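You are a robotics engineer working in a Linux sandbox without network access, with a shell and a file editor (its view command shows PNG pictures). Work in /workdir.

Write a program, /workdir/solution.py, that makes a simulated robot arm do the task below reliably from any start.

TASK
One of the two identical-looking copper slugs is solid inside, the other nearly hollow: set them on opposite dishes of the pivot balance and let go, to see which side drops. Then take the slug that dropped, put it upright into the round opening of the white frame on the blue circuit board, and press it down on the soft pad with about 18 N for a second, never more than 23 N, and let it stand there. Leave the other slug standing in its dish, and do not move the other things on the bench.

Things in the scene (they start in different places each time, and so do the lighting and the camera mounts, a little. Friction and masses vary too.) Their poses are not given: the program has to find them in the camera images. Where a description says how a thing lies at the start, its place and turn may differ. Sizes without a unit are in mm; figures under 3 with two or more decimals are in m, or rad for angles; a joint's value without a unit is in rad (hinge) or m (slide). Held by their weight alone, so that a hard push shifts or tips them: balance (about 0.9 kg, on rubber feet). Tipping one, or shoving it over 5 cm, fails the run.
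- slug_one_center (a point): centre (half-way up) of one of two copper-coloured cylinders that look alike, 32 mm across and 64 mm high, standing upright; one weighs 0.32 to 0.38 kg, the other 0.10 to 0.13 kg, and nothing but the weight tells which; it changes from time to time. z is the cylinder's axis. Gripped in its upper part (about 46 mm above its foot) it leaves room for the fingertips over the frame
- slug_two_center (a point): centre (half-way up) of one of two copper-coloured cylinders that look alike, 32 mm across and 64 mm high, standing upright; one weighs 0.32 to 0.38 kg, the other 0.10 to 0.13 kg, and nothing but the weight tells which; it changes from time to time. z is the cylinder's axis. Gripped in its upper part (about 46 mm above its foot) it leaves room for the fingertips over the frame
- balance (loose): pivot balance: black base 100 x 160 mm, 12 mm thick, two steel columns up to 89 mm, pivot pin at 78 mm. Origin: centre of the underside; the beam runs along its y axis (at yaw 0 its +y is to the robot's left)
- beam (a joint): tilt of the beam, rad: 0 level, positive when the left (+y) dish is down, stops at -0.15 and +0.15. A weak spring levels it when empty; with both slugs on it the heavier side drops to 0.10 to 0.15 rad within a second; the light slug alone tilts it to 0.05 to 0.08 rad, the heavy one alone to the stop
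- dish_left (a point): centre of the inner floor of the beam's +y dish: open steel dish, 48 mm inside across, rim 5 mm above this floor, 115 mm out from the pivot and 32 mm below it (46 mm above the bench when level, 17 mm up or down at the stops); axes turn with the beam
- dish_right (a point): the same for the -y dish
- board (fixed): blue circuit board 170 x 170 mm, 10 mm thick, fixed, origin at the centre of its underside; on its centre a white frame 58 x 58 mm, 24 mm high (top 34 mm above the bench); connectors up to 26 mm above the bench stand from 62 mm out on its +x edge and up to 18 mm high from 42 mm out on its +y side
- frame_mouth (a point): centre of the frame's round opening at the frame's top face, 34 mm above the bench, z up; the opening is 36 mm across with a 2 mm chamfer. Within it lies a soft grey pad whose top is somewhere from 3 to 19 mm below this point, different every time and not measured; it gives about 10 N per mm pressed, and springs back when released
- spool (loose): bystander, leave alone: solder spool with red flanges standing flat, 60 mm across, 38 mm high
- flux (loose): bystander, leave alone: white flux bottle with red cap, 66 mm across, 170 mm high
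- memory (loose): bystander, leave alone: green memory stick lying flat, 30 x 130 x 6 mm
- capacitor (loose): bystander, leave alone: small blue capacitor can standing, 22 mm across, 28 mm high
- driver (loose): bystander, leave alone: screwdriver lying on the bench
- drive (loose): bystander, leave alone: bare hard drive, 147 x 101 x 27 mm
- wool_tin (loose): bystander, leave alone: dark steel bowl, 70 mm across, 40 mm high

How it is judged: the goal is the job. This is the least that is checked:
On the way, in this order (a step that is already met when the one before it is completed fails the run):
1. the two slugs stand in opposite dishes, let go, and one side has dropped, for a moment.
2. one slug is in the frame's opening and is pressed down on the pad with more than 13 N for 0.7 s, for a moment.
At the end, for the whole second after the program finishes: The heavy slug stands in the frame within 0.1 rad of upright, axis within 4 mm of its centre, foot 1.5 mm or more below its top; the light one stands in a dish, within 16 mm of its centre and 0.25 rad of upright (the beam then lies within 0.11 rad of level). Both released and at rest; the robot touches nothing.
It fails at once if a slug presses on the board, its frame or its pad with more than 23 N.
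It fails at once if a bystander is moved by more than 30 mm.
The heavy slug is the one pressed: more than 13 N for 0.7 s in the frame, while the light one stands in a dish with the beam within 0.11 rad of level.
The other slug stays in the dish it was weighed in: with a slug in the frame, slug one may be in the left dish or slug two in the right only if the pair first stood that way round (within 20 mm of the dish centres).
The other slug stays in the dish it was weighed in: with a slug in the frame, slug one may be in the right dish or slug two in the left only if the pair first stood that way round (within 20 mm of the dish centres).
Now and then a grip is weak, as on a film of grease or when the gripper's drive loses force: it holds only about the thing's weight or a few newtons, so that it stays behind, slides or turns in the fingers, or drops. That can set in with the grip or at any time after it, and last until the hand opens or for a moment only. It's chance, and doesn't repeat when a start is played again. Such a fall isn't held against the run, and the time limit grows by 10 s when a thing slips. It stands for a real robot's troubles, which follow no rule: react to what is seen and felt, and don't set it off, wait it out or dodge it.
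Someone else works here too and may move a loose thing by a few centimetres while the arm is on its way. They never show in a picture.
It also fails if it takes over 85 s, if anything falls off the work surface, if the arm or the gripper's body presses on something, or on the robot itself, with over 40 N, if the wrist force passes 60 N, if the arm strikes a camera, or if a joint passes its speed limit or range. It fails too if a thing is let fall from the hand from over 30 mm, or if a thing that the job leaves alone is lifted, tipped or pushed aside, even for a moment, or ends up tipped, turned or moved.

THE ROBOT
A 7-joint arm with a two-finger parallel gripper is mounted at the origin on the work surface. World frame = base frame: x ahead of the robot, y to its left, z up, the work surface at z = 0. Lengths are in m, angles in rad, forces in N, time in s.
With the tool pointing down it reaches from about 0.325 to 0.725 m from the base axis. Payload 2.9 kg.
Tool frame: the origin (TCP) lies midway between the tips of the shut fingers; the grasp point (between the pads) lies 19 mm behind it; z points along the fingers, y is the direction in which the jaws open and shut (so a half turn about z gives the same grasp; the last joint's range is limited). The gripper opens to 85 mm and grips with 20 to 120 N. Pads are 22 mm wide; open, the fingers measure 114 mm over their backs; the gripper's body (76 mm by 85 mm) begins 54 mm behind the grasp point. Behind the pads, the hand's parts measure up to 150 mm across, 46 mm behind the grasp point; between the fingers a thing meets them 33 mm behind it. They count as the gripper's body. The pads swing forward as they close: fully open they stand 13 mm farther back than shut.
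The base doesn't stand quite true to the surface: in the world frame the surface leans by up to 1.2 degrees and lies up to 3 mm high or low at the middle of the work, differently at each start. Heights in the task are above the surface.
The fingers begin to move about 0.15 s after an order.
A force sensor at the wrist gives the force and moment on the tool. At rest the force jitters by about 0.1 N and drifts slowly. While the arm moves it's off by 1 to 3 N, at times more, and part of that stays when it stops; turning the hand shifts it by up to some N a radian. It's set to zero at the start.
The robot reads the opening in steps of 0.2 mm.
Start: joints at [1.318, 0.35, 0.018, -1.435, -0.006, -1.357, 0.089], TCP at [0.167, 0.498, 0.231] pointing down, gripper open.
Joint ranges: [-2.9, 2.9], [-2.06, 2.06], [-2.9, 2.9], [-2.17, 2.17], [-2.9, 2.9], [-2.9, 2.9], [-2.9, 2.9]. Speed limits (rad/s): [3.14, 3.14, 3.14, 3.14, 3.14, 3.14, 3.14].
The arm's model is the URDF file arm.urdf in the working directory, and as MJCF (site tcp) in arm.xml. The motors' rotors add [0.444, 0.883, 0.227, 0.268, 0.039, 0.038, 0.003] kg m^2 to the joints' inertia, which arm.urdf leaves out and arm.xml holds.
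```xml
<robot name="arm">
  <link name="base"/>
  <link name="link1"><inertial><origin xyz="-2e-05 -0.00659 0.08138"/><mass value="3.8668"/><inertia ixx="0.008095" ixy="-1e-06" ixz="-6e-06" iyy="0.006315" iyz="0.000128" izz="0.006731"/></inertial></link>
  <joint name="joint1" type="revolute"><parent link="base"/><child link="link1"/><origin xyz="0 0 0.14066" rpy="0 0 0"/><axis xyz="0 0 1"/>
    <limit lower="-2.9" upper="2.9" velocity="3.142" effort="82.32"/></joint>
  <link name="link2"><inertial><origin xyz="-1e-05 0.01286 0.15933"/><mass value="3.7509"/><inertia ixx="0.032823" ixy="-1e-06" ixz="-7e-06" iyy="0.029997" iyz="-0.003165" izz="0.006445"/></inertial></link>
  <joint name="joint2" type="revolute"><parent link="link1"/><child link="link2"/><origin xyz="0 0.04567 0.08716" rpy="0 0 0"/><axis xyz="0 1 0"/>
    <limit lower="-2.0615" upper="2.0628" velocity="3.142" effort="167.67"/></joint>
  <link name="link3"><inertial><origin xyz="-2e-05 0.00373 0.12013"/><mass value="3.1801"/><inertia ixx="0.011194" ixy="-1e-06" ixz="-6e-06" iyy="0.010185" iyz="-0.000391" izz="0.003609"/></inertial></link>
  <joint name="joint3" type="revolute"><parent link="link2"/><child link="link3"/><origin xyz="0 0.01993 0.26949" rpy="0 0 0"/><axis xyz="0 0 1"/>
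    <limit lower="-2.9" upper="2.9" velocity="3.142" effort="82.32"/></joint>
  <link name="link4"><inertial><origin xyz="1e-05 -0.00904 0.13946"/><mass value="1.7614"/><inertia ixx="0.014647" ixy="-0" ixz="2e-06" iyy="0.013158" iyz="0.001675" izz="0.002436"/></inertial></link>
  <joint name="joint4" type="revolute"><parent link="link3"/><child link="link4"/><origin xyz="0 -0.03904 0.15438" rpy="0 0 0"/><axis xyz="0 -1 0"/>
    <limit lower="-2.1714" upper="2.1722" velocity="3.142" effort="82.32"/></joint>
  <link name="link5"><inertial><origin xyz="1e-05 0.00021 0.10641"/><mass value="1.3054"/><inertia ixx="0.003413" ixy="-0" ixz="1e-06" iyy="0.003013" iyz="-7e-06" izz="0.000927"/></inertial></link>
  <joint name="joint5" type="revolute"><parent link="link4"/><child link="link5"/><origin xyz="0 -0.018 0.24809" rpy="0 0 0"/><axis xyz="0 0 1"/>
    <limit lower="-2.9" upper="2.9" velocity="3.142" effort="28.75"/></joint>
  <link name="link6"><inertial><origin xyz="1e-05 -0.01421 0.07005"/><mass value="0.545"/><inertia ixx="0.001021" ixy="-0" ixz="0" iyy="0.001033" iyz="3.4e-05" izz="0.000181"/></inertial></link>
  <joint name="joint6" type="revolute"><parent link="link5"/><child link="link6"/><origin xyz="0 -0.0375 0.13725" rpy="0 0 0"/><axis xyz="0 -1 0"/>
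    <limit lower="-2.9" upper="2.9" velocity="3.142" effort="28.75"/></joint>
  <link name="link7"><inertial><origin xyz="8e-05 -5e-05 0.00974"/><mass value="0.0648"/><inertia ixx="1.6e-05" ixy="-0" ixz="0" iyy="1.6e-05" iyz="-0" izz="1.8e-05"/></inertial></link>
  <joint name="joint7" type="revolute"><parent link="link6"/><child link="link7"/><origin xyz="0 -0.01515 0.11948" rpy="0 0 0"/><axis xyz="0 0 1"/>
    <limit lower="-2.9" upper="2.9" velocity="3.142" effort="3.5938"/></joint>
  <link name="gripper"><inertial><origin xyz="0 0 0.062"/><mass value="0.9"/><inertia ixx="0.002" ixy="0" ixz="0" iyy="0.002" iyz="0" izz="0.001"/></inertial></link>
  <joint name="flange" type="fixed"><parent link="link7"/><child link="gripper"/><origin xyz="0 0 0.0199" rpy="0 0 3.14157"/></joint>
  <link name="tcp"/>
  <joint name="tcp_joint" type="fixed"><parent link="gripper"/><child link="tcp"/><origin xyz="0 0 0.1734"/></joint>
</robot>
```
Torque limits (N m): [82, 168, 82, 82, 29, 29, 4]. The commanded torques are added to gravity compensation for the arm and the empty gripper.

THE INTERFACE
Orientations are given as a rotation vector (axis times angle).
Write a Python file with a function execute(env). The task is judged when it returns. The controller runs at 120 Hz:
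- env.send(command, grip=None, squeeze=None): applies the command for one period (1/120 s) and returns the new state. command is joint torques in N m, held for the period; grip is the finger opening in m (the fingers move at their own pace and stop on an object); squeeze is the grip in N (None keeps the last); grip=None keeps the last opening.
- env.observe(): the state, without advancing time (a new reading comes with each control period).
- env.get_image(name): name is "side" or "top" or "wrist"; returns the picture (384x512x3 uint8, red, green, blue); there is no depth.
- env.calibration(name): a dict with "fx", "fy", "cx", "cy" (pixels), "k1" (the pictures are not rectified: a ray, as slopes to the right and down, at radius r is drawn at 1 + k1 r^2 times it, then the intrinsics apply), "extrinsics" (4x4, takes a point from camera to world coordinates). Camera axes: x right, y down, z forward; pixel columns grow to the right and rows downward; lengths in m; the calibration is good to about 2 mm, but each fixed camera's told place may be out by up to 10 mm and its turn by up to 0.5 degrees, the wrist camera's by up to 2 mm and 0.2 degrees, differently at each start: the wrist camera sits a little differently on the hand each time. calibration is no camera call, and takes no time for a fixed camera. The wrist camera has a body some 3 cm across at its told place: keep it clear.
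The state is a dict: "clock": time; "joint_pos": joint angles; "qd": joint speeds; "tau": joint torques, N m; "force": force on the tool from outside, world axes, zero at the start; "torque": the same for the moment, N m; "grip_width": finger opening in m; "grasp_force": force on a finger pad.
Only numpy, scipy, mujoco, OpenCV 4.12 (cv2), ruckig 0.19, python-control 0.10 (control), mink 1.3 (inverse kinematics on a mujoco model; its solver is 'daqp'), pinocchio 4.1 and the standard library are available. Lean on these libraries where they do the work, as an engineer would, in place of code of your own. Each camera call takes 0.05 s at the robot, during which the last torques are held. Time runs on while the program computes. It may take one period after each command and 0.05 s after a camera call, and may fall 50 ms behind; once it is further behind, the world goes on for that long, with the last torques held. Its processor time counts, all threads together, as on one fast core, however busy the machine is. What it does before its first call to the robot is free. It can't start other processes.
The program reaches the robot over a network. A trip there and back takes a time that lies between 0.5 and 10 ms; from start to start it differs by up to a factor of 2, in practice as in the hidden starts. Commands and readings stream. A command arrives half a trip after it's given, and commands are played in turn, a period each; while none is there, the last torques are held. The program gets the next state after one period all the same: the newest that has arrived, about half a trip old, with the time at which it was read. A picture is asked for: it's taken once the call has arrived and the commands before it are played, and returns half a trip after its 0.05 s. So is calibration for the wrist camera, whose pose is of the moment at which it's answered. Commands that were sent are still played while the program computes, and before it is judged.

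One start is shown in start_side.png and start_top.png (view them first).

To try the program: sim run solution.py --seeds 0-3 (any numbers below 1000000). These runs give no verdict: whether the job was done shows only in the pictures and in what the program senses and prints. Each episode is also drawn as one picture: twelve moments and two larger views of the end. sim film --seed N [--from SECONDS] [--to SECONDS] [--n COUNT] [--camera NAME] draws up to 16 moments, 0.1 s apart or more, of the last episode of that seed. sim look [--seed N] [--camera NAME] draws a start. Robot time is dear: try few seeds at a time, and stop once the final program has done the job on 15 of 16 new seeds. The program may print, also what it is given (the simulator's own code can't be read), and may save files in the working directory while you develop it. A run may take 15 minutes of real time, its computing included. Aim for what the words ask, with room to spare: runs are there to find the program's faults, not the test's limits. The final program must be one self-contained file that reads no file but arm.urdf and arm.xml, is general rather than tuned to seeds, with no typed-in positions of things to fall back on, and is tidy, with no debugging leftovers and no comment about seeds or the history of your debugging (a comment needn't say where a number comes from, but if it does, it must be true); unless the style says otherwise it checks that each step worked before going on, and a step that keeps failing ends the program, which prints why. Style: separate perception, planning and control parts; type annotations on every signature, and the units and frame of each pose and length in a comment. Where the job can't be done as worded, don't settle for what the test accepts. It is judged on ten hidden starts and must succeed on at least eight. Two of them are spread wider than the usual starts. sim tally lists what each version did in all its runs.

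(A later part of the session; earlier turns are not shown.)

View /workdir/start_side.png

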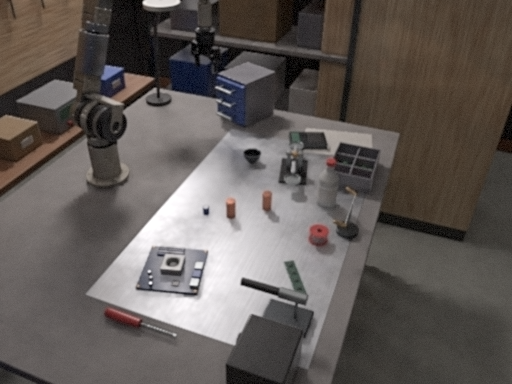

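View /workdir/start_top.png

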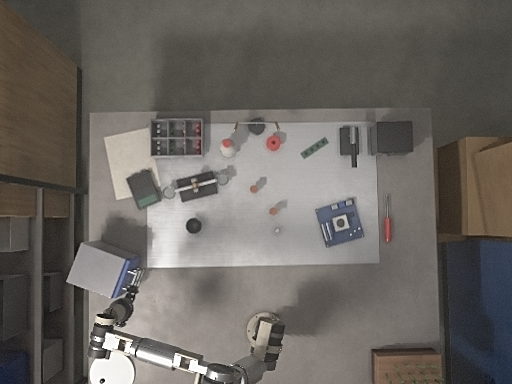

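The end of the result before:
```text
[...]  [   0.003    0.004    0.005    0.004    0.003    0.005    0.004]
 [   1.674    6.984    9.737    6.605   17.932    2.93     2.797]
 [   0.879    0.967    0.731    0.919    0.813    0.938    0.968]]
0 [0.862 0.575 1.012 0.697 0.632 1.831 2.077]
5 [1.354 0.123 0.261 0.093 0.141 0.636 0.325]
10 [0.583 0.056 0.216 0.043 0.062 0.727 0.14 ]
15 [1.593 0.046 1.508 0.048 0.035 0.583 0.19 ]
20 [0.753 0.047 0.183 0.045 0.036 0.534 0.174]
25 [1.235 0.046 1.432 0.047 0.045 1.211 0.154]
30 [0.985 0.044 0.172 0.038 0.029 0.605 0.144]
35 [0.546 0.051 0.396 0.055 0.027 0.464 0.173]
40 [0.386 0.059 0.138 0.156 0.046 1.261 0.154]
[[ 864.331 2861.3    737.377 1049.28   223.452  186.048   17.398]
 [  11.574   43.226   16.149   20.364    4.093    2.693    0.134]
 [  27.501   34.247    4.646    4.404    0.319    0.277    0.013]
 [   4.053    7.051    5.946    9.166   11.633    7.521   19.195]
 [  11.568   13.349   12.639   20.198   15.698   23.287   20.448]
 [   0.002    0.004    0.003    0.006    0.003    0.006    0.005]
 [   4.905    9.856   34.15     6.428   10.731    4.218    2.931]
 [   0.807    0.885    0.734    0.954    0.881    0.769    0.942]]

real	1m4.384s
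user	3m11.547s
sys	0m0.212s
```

```bash
cd /workdir; python -c "
import pickle,cv2,numpy as np
L,P=pickle.load(open('data/p1.pkl','rb'))
z=lambda i,x,y:cv2.resize(P[i]['im'][y:y+130,x:x+130,::-1],None,fx=4,fy=4,interpolation=cv2.INTER_NEAREST)
a=[z(8,235,130),z(8,150,230),z(2,220,115),z(2,60,130),z(5,190,115),z(6,245,135)]
def ch(i):
    f=i.astype(float);return np.dstack([np.clip((f[...,2]-f[...,0])*2+30,0,255).astype(np.uint8)]*3)
cv2.imwrite('/tmp/a.png',np.vstack([np.hstack(a[:3]),np.hstack(a[3:]),np.hstack([ch(a[0]),ch(a[1]),ch(a[3])])]))
print(P[8]['im'][195,268:280],P[8]['im'][195,325:336])
"
```

View /tmp/a.png

```text
[[157 159 157]
 [159 160 159]
 [157 158 156]
 [156 154 152]
 [154 149 146]
 [153 142 137]
 [148 130 121]
 [136 108  97]
 [140 104  89]
 [153 111  93]
 [161 113  94]
 [159 109  89]] [[142  96  78]
 [140  95  77]
 [139  96  78]
 [135  96  80]
 [135 102  88]
 [125  99  88]
 [127 110 102]
 [133 123 118]
 [131 127 123]
 [128 127 125]
 [128 128 126]]
```

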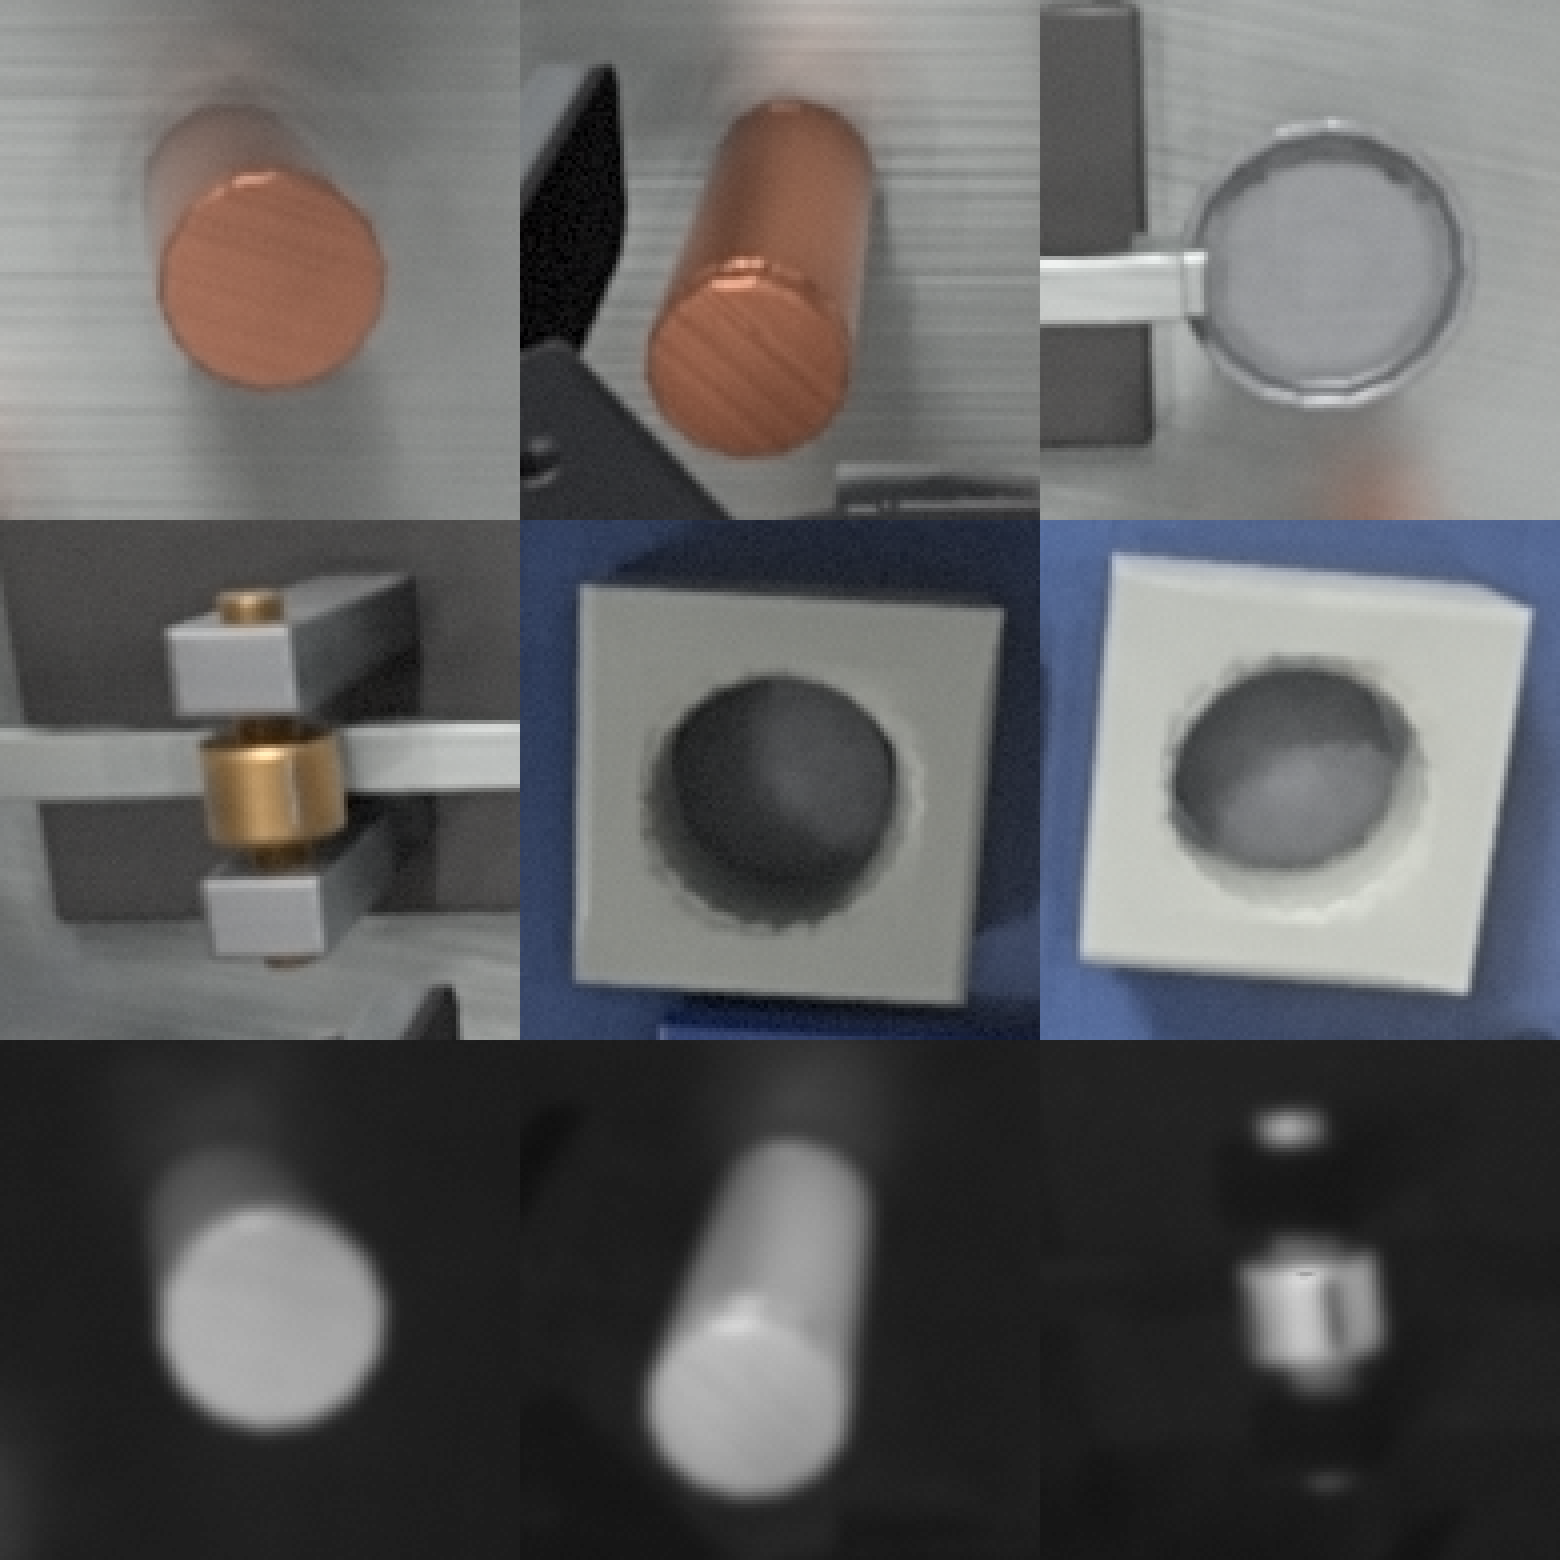

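```bash
cd /workdir; cat > dev/id3.py <<'E'
import numpy as np,pickle,mujoco
np.set_printoptions(precision=4,suppress=True,linewidth=150)
L,P=pickle.load(open('data/p1.pkl','rb'))
g=lambda k:np.array([l[k] for l in L])
t=g('clock');q=g('joint_pos');qd=g('qd');u=g('u');tau=g('tau')
m=mujoco.MjModel.from_xml_path('arm.xml');d=mujoco.MjData(m)
def Y(q):
    d.qpos[:]=q;c=[]
    for e in np.eye(3):
        m.opt.gravity[:]=e;mujoco.mj_forward(m,d);c.append(d.qfrc_bias.copy())
    return np.array(c).T
r=tau-np.roll(u,1,0)
for a,b in [(0.1,.45),(7.2,8),(13,14),(19,20),(22.5,23.2)]:
    k=(t>a)&(t<b);A=Y(q[k].mean(0));y=r[k].mean(0)+np.array([1.4,2.4,1.4,1.1,.5,.45,.2])*qd[k].mean(0)
    x=np.linalg.lstsq(A,y,rcond=None)[0];x2=np.linalg.lstsq(A[:,:2],y+9.81*A[:,2],rcond=None)[0];print(x,x2,A@x-y)
E
python dev/id3.py
```

```text
[-0.1763 -0.0142 -9.8118] [-0.1762 -0.0128] [ 0.018   0.0044 -0.0337  0.0062 -0.002   0.0006 -0.0012]
[-0.1665 -0.0119 -9.8075] [-0.1693 -0.0134] [ 0.0006  0.0002 -0.0012  0.0002 -0.0019  0.      0.011 ]
[-0.1659 -0.0053 -9.8087] [-0.1678 -0.0045] [ 0.0025  0.0006 -0.007   0.0006 -0.0012  0.0036 -0.0041]
[-0.1679 -0.0117 -9.804 ] [-0.1742 -0.014 ] [-0.0006 -0.0001  0.0013 -0.0001  0.0014 -0.0003  0.    ]
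[-0.1682 -0.0122 -9.8089] [-0.1694 -0.0126] [-0.0002 -0.0001  0.0006 -0.0002 -0.0001  0.0009  0.0002]
```

```bash
cd /workdir; mkdir -p src; cat > src/a_head.py <<'E'
"""Weigh two copper slugs on a pivot balance, then press the heavy one into the board's frame.

The file has four parts: PERCEPTION (pictures -> poses), PLANNING (poses -> hand stances and
paths), CONTROL (paths -> joint torques) and TASK (the steps, their checks and retries).

Units are m, rad, s and N. A pose is a 4x4 matrix that takes points from the thing's own frame to
the world (= robot base) frame, unless its comment names another frame. Tool frame: origin at the
TCP, z along the fingers, y along the jaws' travel; the wrist camera sits on its +x side.
"""
from __future__ import annotations

from collections import deque
from dataclasses import dataclass
from typing import Any, Callable, Sequence

import cv2
import mink
import mujoco
import numpy as np
import ruckig
from scipy.optimize import least_squares
from scipy.spatial.transform import Rotation

Array = np.ndarray
Pose = np.ndarray

# Sizes of the things, m. Heights are above the bench, along its normal.
SLUG_RADIUS, SLUG_LENGTH = 0.016, 0.064
BASE_SIZE = (0.100, 0.160, 0.012)       # the balance's base along its own x, y, z
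PIVOT_HEIGHT, COLUMN_HEIGHT = 0.078, 0.089
DISH_OUT, DISH_BELOW = 0.115, 0.032     # a dish's floor from the pivot, in the beam's frame
DISH_RADIUS = 0.024
BEAM_STOP = 0.15                        # rad
FRAME_SIZE = (0.058, 0.058, 0.024)
FRAME_TOP = 0.034
PAD_DEPTHS = (0.003, 0.019)             # least and greatest depth of the pad under the frame's top
BOTTLE_RADIUS, BOTTLE_HEIGHT = 0.033, 0.170

# The hand, m, tool frame.
GRASP_BACK = 0.019                      # the grasp point lies this far behind the TCP
PAD_HALF_WIDTH, FINGER_THICKNESS = 0.011, 0.015
CAMERA_SEAT = np.array([0.066, -0.010, -0.143])
UP = np.array([0.0, 0.0, 1.0])


class StepFailed(Exception):
    """A step did not work; the message says why."""


def pose(position: Sequence[float] = (0, 0, 0), turn: Sequence[float] = (0, 0, 0)) -> Pose:
    """Pose from a position (m) and a rotation vector (rad), both in the parent frame."""
    matrix = np.eye(4)
    matrix[:3, :3] = cv2.Rodrigues(np.array(turn, float))[0]
    matrix[:3, 3] = position
    return matrix


def apply(frame: Pose, points: Array) -> Array:
    """Points (m) given in `frame`, expressed in its parent frame."""
    return np.asarray(points) @ frame[:3, :3].T + frame[:3, 3]


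def tilt_towards(axis: Array) -> Array:
    """Rotation vector (rad) of the shortest turn that takes +z onto the unit vector `axis`."""
    normal = np.cross(UP, axis)
    size = float(np.linalg.norm(normal))
    return normal * (np.arctan2(size, axis[2]) / size) if size > 1e-9 else np.zeros(3)


def angle_between(a: Array, b: Array) -> float:
    """Angle (rad) between two unit vectors."""
    return float(np.arccos(np.clip(a @ b, -1.0, 1.0)))


def heading(frame: Pose) -> float:
    """Direction (rad, about world z) of a pose's x axis."""
    return float(np.arctan2(frame[1, 0], frame[0, 0]))


def gap(a: Array, b: Array) -> float:
    """Horizontal distance (m) between two world points."""
    return float(np.linalg.norm(a[:2] - b[:2]))


@dataclass
class Bench:
    """The work surface as a plane in the world frame."""
    normal: Array   # unit vector
    anchor: Array   # m, a point on the surface

    def height_of(self, point: Array) -> float:
        """Height (m) of a world point above the surface."""
        return float((point - self.anchor) @ self.normal)

    def point(self, xy: Array, height: float) -> Array:
        """World point (m) with the given world x, y that lies `height` (m) above the surface."""
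        rise = (height - (xy[:2] - self.anchor[:2]) @ self.normal[:2]) / self.normal[2]
        return np.array([xy[0], xy[1], self.anchor[2] + rise])

    def upright(self, xy: Array, height: float, yaw: float = 0.0) -> Pose:
        """Pose at `point(xy, height)` with z along the normal, turned by `yaw` (rad) about it."""
        return pose(self.point(xy, height), tilt_towards(self.normal)) @ pose(turn=(0, 0, yaw))


def dish_pose(balance: Pose, side: int, dip: float) -> Pose:
    """Pose of the floor of the left (+1) or right (-1) dish when that side is `dip` rad down."""
    beam = pose((0, 0, PIVOT_HEIGHT), (-side * dip, 0, 0))
    return balance @ beam @ pose((0, side * DISH_OUT, -DISH_BELOW))


E
cat > src/b_perc.py <<'E'
# ======================================================================================
# PERCEPTION. A slug's pose has its origin at the centre of its foot and z along its axis.
# ======================================================================================

_RING = np.linspace(0, 2 * np.pi, 40, endpoint=False)
SLUG_HULL = np.array([(SLUG_RADIUS * np.cos(a), SLUG_RADIUS * np.sin(a), z)
                      for z in (0.0, SLUG_LENGTH) for a in _RING])      # m, slug frame


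def box_corners(low: Sequence[float], high: Sequence[float]) -> Array:
    """The eight corners of an axis-aligned box, in the frame and unit of its bounds."""
    return np.array(np.meshgrid(*zip(low, high))).reshape(3, -1).T


class View:
    """One picture with its camera model and the colour measures that the detectors use."""

    def __init__(self, image: Array, calibration: dict[str, Any]) -> None:
        self.camera: Pose = np.array(calibration["extrinsics"])
        self.to_camera: Pose = np.linalg.inv(self.camera)
        self.focal = np.array([calibration["fx"], calibration["fy"]])       # px
        self.centre = np.array([calibration["cx"], calibration["cy"]])      # px
        self.k1 = float(calibration["k1"])
        self.hidden = np.zeros(image.shape[:2], np.uint8)                   # 1 behind the hand
        red, green, blue = cv2.split(image.astype(np.float32))
        self.grey = (red + green + blue) / 3
        self.warmth = red - blue
        self.saturation = self.warmth / (self.grey + 15)
        # 0 for red, about 0.3 for copper, about 0.6 for brass
        self.hue = (cv2.blur(green - blue, (3, 3))
                    / np.maximum(cv2.blur(self.warmth, (3, 3)), 1))

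    def project(self, points: Array) -> Array:
        """Pixels of world points (m)."""
        local = apply(self.to_camera, points)
        slopes = local[..., :2] / np.maximum(local[..., 2:], 1e-3)
        stretch = 1 + self.k1 * np.minimum((slopes ** 2).sum(-1, keepdims=True), 2.0)
        return slopes * stretch * self.focal + self.centre

    def hit(self, pixel: Array, bench: Bench, height: float) -> Array:
        """World point (m) seen at `pixel` that lies `height` (m) above the bench."""
        drawn = slopes = (pixel - self.centre) / self.focal
        for _ in range(4):
            slopes = drawn / (1 + self.k1 * slopes @ slopes)
        ray, eye = self.camera[:3, :3] @ np.append(slopes, 1), self.camera[:3, 3]
        return eye + ray * (height - bench.height_of(eye)) / (ray @ bench.normal)

    def silhouette(self, points: Array) -> Array:
        """Mask of the convex hull of world points (m)."""
        mask = np.zeros_like(self.hidden)
        hull = cv2.convexHull(np.round(self.project(points) * 8).astype(np.int32))
        return cv2.fillConvexPoly(mask, hull, 1, shift=3)

    def hide_hand(self, tool: Pose, opening: float) -> None:
        """Mark what the hand covers, given the TCP's pose and the finger opening (m)."""
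        tip = -0.013 * (opening / 0.085) ** 2.5     # m, tool z of the fingertips
        inner, width = opening / 2 - 0.002, PAD_HALF_WIDTH + 0.003
        pad = box_corners((-width, inner, tip - 0.040),
                          (width, inner + FINGER_THICKNESS + 0.003, tip + 0.003))
        links = np.vstack([box_corners((-0.021, inner + 0.004, tip - 0.050),
                                       (0.021, inner + 0.036, tip - 0.036)),
                           box_corners((-0.021, 0.003, -0.090), (0.021, 0.080, -0.075))])
        body = box_corners((-0.038, -0.045, -0.120), (0.030, 0.045, -0.078))
        for part in (pad, links, pad * (1, -1, 1), links * (1, -1, 1), body):
            self.hidden |= self.silhouette(apply(tool, part))

    def copper(self) -> Array:
        """Mask of the copper-coloured pixels."""
        mask = (self.saturation > 0.25) & (self.hue > 0.13) & (self.hue < 0.47)
        return mask.astype(np.uint8)

    def sample(self, field: Array, pixels: Array) -> Array:
        """Values of `field` at a 2-D array of pixels; NaN outside the picture or behind the hand."""
        known = np.where(self.hidden, np.float32(np.nan), field.astype(np.float32))
        return cv2.remap(known, pixels.astype(np.float32), None, cv2.INTER_LINEAR,
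                         borderMode=cv2.BORDER_CONSTANT, borderValue=np.nan)


class PlanView:
    """A view resampled on a square grid in a plane parallel to the bench."""

    def __init__(self, view: View, bench: Bench, centre: Array, half: float, height: float,
                 cell: float) -> None:
        """`centre` is world x, y; `half` the grid's half width, `height` above the bench; in m."""
        self.view, self.cell = view, cell
        steps = np.arange(-half, half, cell)
        local = np.stack([*np.meshgrid(steps, steps, indexing="ij"),
                          np.zeros((len(steps), len(steps)))], axis=-1)
        self.points = apply(bench.upright(centre, height), local)       # m, world
        self.pixels = view.project(self.points)

    def of(self, field: Array) -> Array:
        """The picture-sized `field` on the grid."""
        return self.view.sample(field, self.pixels)

    def ring_mean(self, grid: Array, inner: float, outer: float) -> Array:
        """Mean of `grid` between two distances (m) from each cell."""
        reach = int(outer / self.cell)
        radius = np.hypot(*np.mgrid[-reach:reach + 1, -reach:reach + 1]) * self.cell
        kernel = ((radius >= inner) & (radius <= outer)).astype(np.float32)
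        return cv2.filter2D(np.nan_to_num(grid).astype(np.float32), -1, kernel / kernel.sum())

    def within(self, centre: Array, near: float, far: float) -> Array:
        """Mask of the cells between two horizontal distances (m) from a world point."""
        distance = np.linalg.norm(self.points[..., :2] - centre[:2], axis=-1)
        return (distance >= near) & (distance <= far)


def peak(grid: Array) -> tuple[int, int]:
    """Index of a grid's largest value."""
    row, column = np.unravel_index(np.argmax(grid), grid.shape)
    return int(row), int(column)


def fit_outline(view: View, field: Array, least_step: float, shape: Callable[[Array], Array],
                spread: Sequence[float], reaches: Sequence[float]) -> tuple[Array, float]:
    """Fit the outline of a convex body to the edges where `field` falls from inside to outside.

    `shape` maps parameters to the body's world points (m). The parameters start at zero and are
    believed to lie within about `spread` of it. Each round seeks edges within one of `reaches`
    (px). Returns the parameters and the share of the visible outline that lies on an edge.
    """
    scale, values, support = np.array(spread), np.zeros(len(spread)), 0.0
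    for reach in reaches:
        corners = view.project(shape(values * scale))
        hull = cv2.convexHull(corners.astype(np.float32), returnPoints=False).ravel()
        ends = np.roll(hull, -1)
        sides = corners[ends] - corners[hull]
        lengths = np.linalg.norm(sides, axis=1) + 1e-9
        marks = np.linspace(0, lengths.sum(), 120, endpoint=False) + 1e-6
        side = np.searchsorted(np.cumsum(lengths), marks)
        along = (1 - (np.cumsum(lengths)[side] - marks) / lengths[side])[:, None]
        normals = sides[side][:, ::-1] * (1, -1) / lengths[side, None]

        def outline(trial: Array) -> Array:
            points = shape(trial * scale)
            return view.project(points[hull[side]] * (1 - along) + points[ends[side]] * along)

        offsets = np.arange(-reach - 1.5, reach + 1.75, 0.5)
        start = outline(values)
        profiles = view.sample(field, start[:, None] + offsets[:, None] * normals[:, None])
        falls, offsets = profiles[:, :-6] - profiles[:, 6:], offsets[3:-3]
        visible = np.isfinite(falls[:, len(offsets) // 2])
        falls = np.nan_to_num(falls)
        best = np.argmax(falls * (1 - 0.4 * (offsets / reach) ** 2), axis=1)
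        strength = falls[np.arange(len(best)), best]
        crest = (np.maximum(falls - 0.7 * strength[:, None], 0)
                 * (abs(offsets - offsets[best, None]) <= 2) + 1e-12)
        edges = start + normals * ((crest @ offsets) / crest.sum(axis=1))[:, None]
        found = visible & (strength > least_step)
        if found.sum() < 15:
            return values * scale, 0.0
        weights = found * np.minimum(strength / np.percentile(strength[found], 60), 1)

        def misses(trial: Array) -> Array:
            return ((outline(trial) - edges) * normals).sum(axis=1)

        def residuals(trial: Array) -> Array:
            miss, tolerance = misses(trial), max(reach / 4, 0.7)
            return np.append(0.6 * weights * miss / np.hypot(1, miss / tolerance), trial)

        values = least_squares(residuals, values, max_nfev=8, diff_step=None, ftol=1e-3).x
        support = float((found & (abs(misses(values)) < 1.5)).sum() / visible.sum())
    return values * scale, support


def fit_block(view: View, field: Array, least_step: float, guess: Pose, size: Sequence[float],
              top: float, height_spread: float) -> tuple[Pose, float]:
    """Refine the pose of a block whose top face is `top` (m) above its origin.

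    `height_spread` (m) is the doubt about the guess's height. Also returns the edge support.
    """
    corners = box_corners((-size[0] / 2, -size[1] / 2, top - size[2]),
                          (size[0] / 2, size[1] / 2, top))

    def moved(change: Array) -> Pose:
        return guess @ pose(change[:3], (0, 0, change[3]))

    change, support = fit_outline(view, field, least_step, lambda c: apply(moved(c), corners),
                                  (0.01, 0.01, height_spread, 0.1), (8, 4, 2.5, 2.5))
    return moved(change), support


def search_balance(plan: PlanView, bench: Bench, allowed: Array, yaws: Array) -> Pose:
    """Pose of the best match for the outline of the balance's dark base in the allowed cells."""
    light = cv2.GaussianBlur(plan.of(np.log(plan.view.grey + 10)), (3, 3), 0)
    slopes = [np.nan_to_num(slope) for slope in np.gradient(light)]
    slopes = [slope / (np.hypot(*slopes) + 0.06) for slope in slopes]
    along = np.linspace(-0.45, 0.45, 16)
    normals = np.repeat([(1, 0), (-1, 0), (0, 1), (0, -1)], len(along), axis=0)
    rim = (normals / 2 + abs(normals[:, ::-1]) * np.tile(along, 4)[:, None]) * BASE_SIZE[:2]
    cells, last = np.argwhere(allowed), len(light) - 1
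    if not len(cells):
        raise StepFailed("the balance is not in sight")
    scores = []
    for yaw in yaws:
        turn = pose(turn=(0, 0, yaw))[:2, :2]
        at = np.clip(cells[:, None] + np.round(rim @ turn.T / plan.cell).astype(int), 0, last)
        scores.append(sum(slope[at[..., 0], at[..., 1]] @ outward
                          for slope, outward in zip(slopes, turn @ normals.T)))
    yaw_index, cell_index = peak(np.array(scores))
    return bench.upright(plan.points[tuple(cells[cell_index])], 0.0, yaws[yaw_index])


def locate_balance(view: View, bench: Bench, guess: Pose, height_spread: float) -> Pose:
    """Pose of the balance in a wrist view; it may stand some centimetres from `guess`."""
    plan = PlanView(view, bench, guess[:3, 3], 0.17, BASE_SIZE[2], 0.003)
    rough = search_balance(plan, bench, plan.within(guess[:3, 3], 0, 0.065),
                           heading(guess) + np.arange(-0.4, 0.41, 0.04))
    darkness = -view.grey / np.median(view.grey)
    balance, support = fit_block(view, darkness, 0.06, rough, BASE_SIZE, BASE_SIZE[2],
                                 height_spread)
    if support < 0.5:
        raise StepFailed(f"only {support:.0%} of the balance's outline was found")
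    return balance


def search_frame(plan: PlanView, allowed: Array) -> Array:
    """World point (m) in the allowed cells that looks most like a pale block on a blue board."""
    blue = plan.of(plan.view.saturation < -0.12)
    score = (plan.ring_mean(blue, 0.042, 0.075) - plan.ring_mean(blue, 0, 0.029)) * allowed
    if score.max() < 0.25:
        raise StepFailed("the board's frame is not in sight")
    return plan.points[peak(score)]


def locate_frame(view: View, bench: Bench, guess: Array) -> Pose:
    """Pose of the frame's mouth in a wrist view; it lies near the world point `guess` (m)."""
    plan = PlanView(view, bench, guess, 0.13, FRAME_TOP, 0.002)
    rough = search_frame(plan, plan.within(guess, 0, 0.05))
    plan = PlanView(view, bench, rough, 0.06, FRAME_TOP, 0.001)
    pale = cv2.morphologyEx((plan.of(view.saturation) > -0.12).astype(np.uint8), cv2.MORPH_OPEN,
                            np.ones((9, 9), np.uint8))
    labels = cv2.connectedComponents(pale)[1]
    cells = np.argwhere(labels == labels[len(labels) // 2, len(labels) // 2])
    (row, column), _, degrees = cv2.minAreaRect(cells.astype(np.float32))
    start = bench.upright(plan.points[round(row), round(column)], FRAME_TOP, np.radians(degrees))
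    paleness = (view.grey + view.warmth) / np.median(view.grey)
    mouth, support = fit_block(view, paleness, 0.1, start, FRAME_SIZE, 0.0, 0.003)
    if support < 0.7:
        raise StepFailed(f"only {support:.0%} of the frame's outline was found")
    return mouth


def fit_slug(view: View, guess: Pose, spread: Sequence[float],
             reaches: Sequence[float] = (8, 5, 3, 3)) -> tuple[Pose, float]:
    """Refine a slug's pose and say (0 to 1) how well it explains the copper in the picture.

    `spread` is the doubt in the guess's own frame: x, y, z (m), then tilt about x and y (rad).
    """
    middle = np.array([0, 0, SLUG_LENGTH / 2])

    def moved(change: Array) -> Pose:
        return guess @ pose(change[:3] + middle, (change[3], change[4], 0)) @ pose(-middle)

    change, _ = fit_outline(view, view.warmth, 6.0, lambda c: apply(moved(c), SLUG_HULL),
                            spread, reaches)
    return moved(change), slug_match(view, moved(change))


def slug_match(view: View, slug: Pose) -> float:
    """Overlap (0 to 1) of a slug's silhouette with the copper pixels in and around it."""
    model = view.silhouette(apply(slug, SLUG_HULL))
    seen = 1 - view.hidden
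    copper = view.copper() & cv2.dilate(model, np.ones((21, 21), np.uint8)) & seen
    return float((model & copper).sum() / max(((model & seen) | copper).sum(), 200))


E
cat > dev/t1.py <<'E'
import pickle,time,sys
exec(open('src/a_head.py').read()+open('src/b_perc.py').read())
np.set_printoptions(precision=4,suppress=True,linewidth=150)
L,P=pickle.load(open('data/p1.pkl','rb'))
n=np.array([.0171,.0012,1]);B=Bench(n/np.linalg.norm(n),np.array([.5,0,0.]))
ims=[]
def draw(im,v,pts,c):
    h=cv2.convexHull(((v.project(pts)+.5)*1.25*16-8).astype(np.int32));cv2.polylines(im,[h],True,c,1,cv2.LINE_AA,4)
for i,p in enumerate(P):
    v=View(p['im'],p['c']);T=np.eye(4);T[:3,3],T[:3,:3]=p['T'];v.hide_hand(T,.085 if i<9 else 0)
    im=p['im'][:,:,::-1].copy();im[v.hidden>0,1]+=30;im=cv2.resize(im,None,fx=1.25,fy=1.25)
    t=time.process_time()
    if i<4:
        b=locate_balance(v,B,B.upright(np.array([.56,.33]),0,.2),.005);print(i,'bal',b[:3,3],heading(b),B.height_of(b[:3,3]),time.process_time()-t)
        draw(im,v,apply(b,box_corners((-.05,-.08,0),(.05,.08,.012))),(0,0,255))
        for s in (1,-1): draw(im,v,apply(dish_pose(b,s,0),SLUG_HULL[:40]*1.5+[0,0,.005]),(0,0,255))
    if i in(4,5,6):
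        b=locate_frame(v,B,np.array([.577,-.325]));print(i,'fr',b[:3,3],heading(b),B.height_of(b[:3,3])-.034,time.process_time()-t)
        draw(im,v,apply(b,box_corners((-.029,-.029,-.024),(.029,.029,0))),(0,0,255));draw(im,v,apply(b,SLUG_HULL[:40]*18/16),(0,0,255))
    if i in (0,1,2,3,7,8,9):
        for xy in ([.578,.094],[.504,.149]):
            for sp in ((.01,.01,.0005,.003,.003),(.01,.01,.01,.1,.1)):
                t=time.process_time();s,m=fit_slug(v,B.upright(np.array(xy),0),sp,(16,8,5,3,3));print('  slug',s[:3,3],s[:3,2],B.height_of(s[:3,3]).__round__(4),round(m,2),round(time.process_time()-t,3))
            draw(im,v,apply(s,SLUG_HULL),(255,0,0))
    ims.append(im)
cv2.imwrite('/tmp/a.png',np.vstack([np.hstack(ims[i:i+3]) for i in (0,3,7)]))
E
python dev/t1.py
```

View /tmp/a.png

```text
0 bal [ 0.5755  0.3097 -0.0041] 0.2252444225749893 -0.002420562713761191 0.10448476399999995
  slug [ 0.5875  0.0924 -0.0016] [0.017  0.0012 0.9999] -0.0 0.9 0.081
  slug [ 0.5861  0.0886 -0.0082] [0.0371 0.0169 0.9992] -0.0066 0.91 0.057
  slug [ 0.5091  0.152  -0.0004] [0.0172 0.0012 0.9999] -0.0 0.8 0.047
  slug [ 0.5069  0.144  -0.0102] [0.0375 0.0394 0.9985] -0.0099 0.87 0.044
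1 bal [ 0.5786  0.31   -0.0042] 0.22240404869025543 -0.0024534702559928802 0.08984768300000012
  slug [ 0.5883  0.0925 -0.0016] [0.0171 0.0012 0.9999] 0.0 0.9 0.059
  slug [ 0.5884  0.0926 -0.0012] [-0.015   0.0107  0.9998] 0.0004 0.91 0.044
  slug [ 0.512   0.1496 -0.0004] [0.017  0.0014 0.9999] -0.0 0.89 0.04
  slug [ 0.5113  0.148  -0.0042] [0.0134 0.0165 0.9998] -0.0038 0.91 0.048
2 bal [ 0.5766  0.3111 -0.0039] 0.23379969972100637 -0.0022184846463927364 0.07640633100000027
  slug [ 0.5868  0.0956 -0.0016] [0.0173 0.0013 0.9998] -0.0 0.88 0.053
  slug [ 0.5853  0.0914 -0.0075] [0.0339 0.0217 0.9992] -0.0059 0.91 0.055
  slug [ 0.5087  0.1507 -0.0003] [0.0171 0.0012 0.9999] -0.0 0.83 0.04
  slug [ 0.5069  0.1494 -0.0047] [0.0148 0.0054 0.9999] -0.0044 0.84 0.042
3 bal [ 0.579   0.3142 -0.0054] 0.2348566514589074 -0.003674628283749388 0.07757522799999972
  slug [ 0.584   0.0859 -0.0015] [0.0171 0.0012 0.9999] 0.0 0.72 0.062
  slug [0.5882 0.0873 0.0009] [0.0466 0.0433 0.998 ] 0.0025 0.88 0.057
  slug [ 0.5151  0.1526 -0.0005] [0.0172 0.0012 0.9999] -0.0 0.79 0.054
  slug [ 0.5089  0.1527 -0.0124] [ 0.0213 -0.0083  0.9997] -0.012 0.87 0.049
4 fr [ 0.5871 -0.345   0.0333] 1.5122555357822427 0.0003839688451414622 0.13372129100000008
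5 fr [ 0.5883 -0.3423  0.0293] 1.5144022763963148 -0.0036094161168512134 0.053774140999999887
6 fr [ 0.5845 -0.3454  0.0349] 1.5092857909808146 0.0019290324486043384 0.046478517000000164
  slug [ 0.5785  0.0922 -0.0014] [0.0171 0.0012 0.9999] 0.0 0.67 0.036
  slug [ 0.5767  0.0911 -0.0119] [0.146  0.0684 0.9869] -0.0105 0.96 0.039
  slug [ 0.5075  0.1518 -0.0003] [0.0171 0.0012 0.9999] -0.0 0.88 0.056
  slug [ 0.5028  0.1545 -0.0143] [ 0.0241 -0.0091  0.9997] -0.014 0.92 0.044
  slug [ 0.5747  0.0927 -0.0014] [0.0171 0.0013 0.9999] 0.0 0.57 0.049
  slug [ 0.5735  0.0894 -0.0082] [0.2125 0.0972 0.9723] -0.0068 0.95 0.045
  slug [ 0.5092  0.1536 -0.0004] [0.0171 0.0012 0.9999] -0.0 0.91 0.043
  slug [ 0.5079  0.1538 -0.0031] [ 0.0129 -0.0132  0.9998] -0.0028 0.92 0.049
  slug [ 0.5761  0.0927 -0.0014] [0.0171 0.0012 0.9999] 0.0 0.74 0.062
  slug [ 0.5749  0.0896 -0.0092] [0.1899 0.093  0.9774] -0.0079 0.96 0.05
  slug [ 0.504   0.149  -0.0002] [0.0171 0.0012 0.9999] -0.0 0.0 0.003
  slug [ 0.504   0.149  -0.0002] [0.0171 0.0012 0.9999] -0.0 0.0 0.002
```

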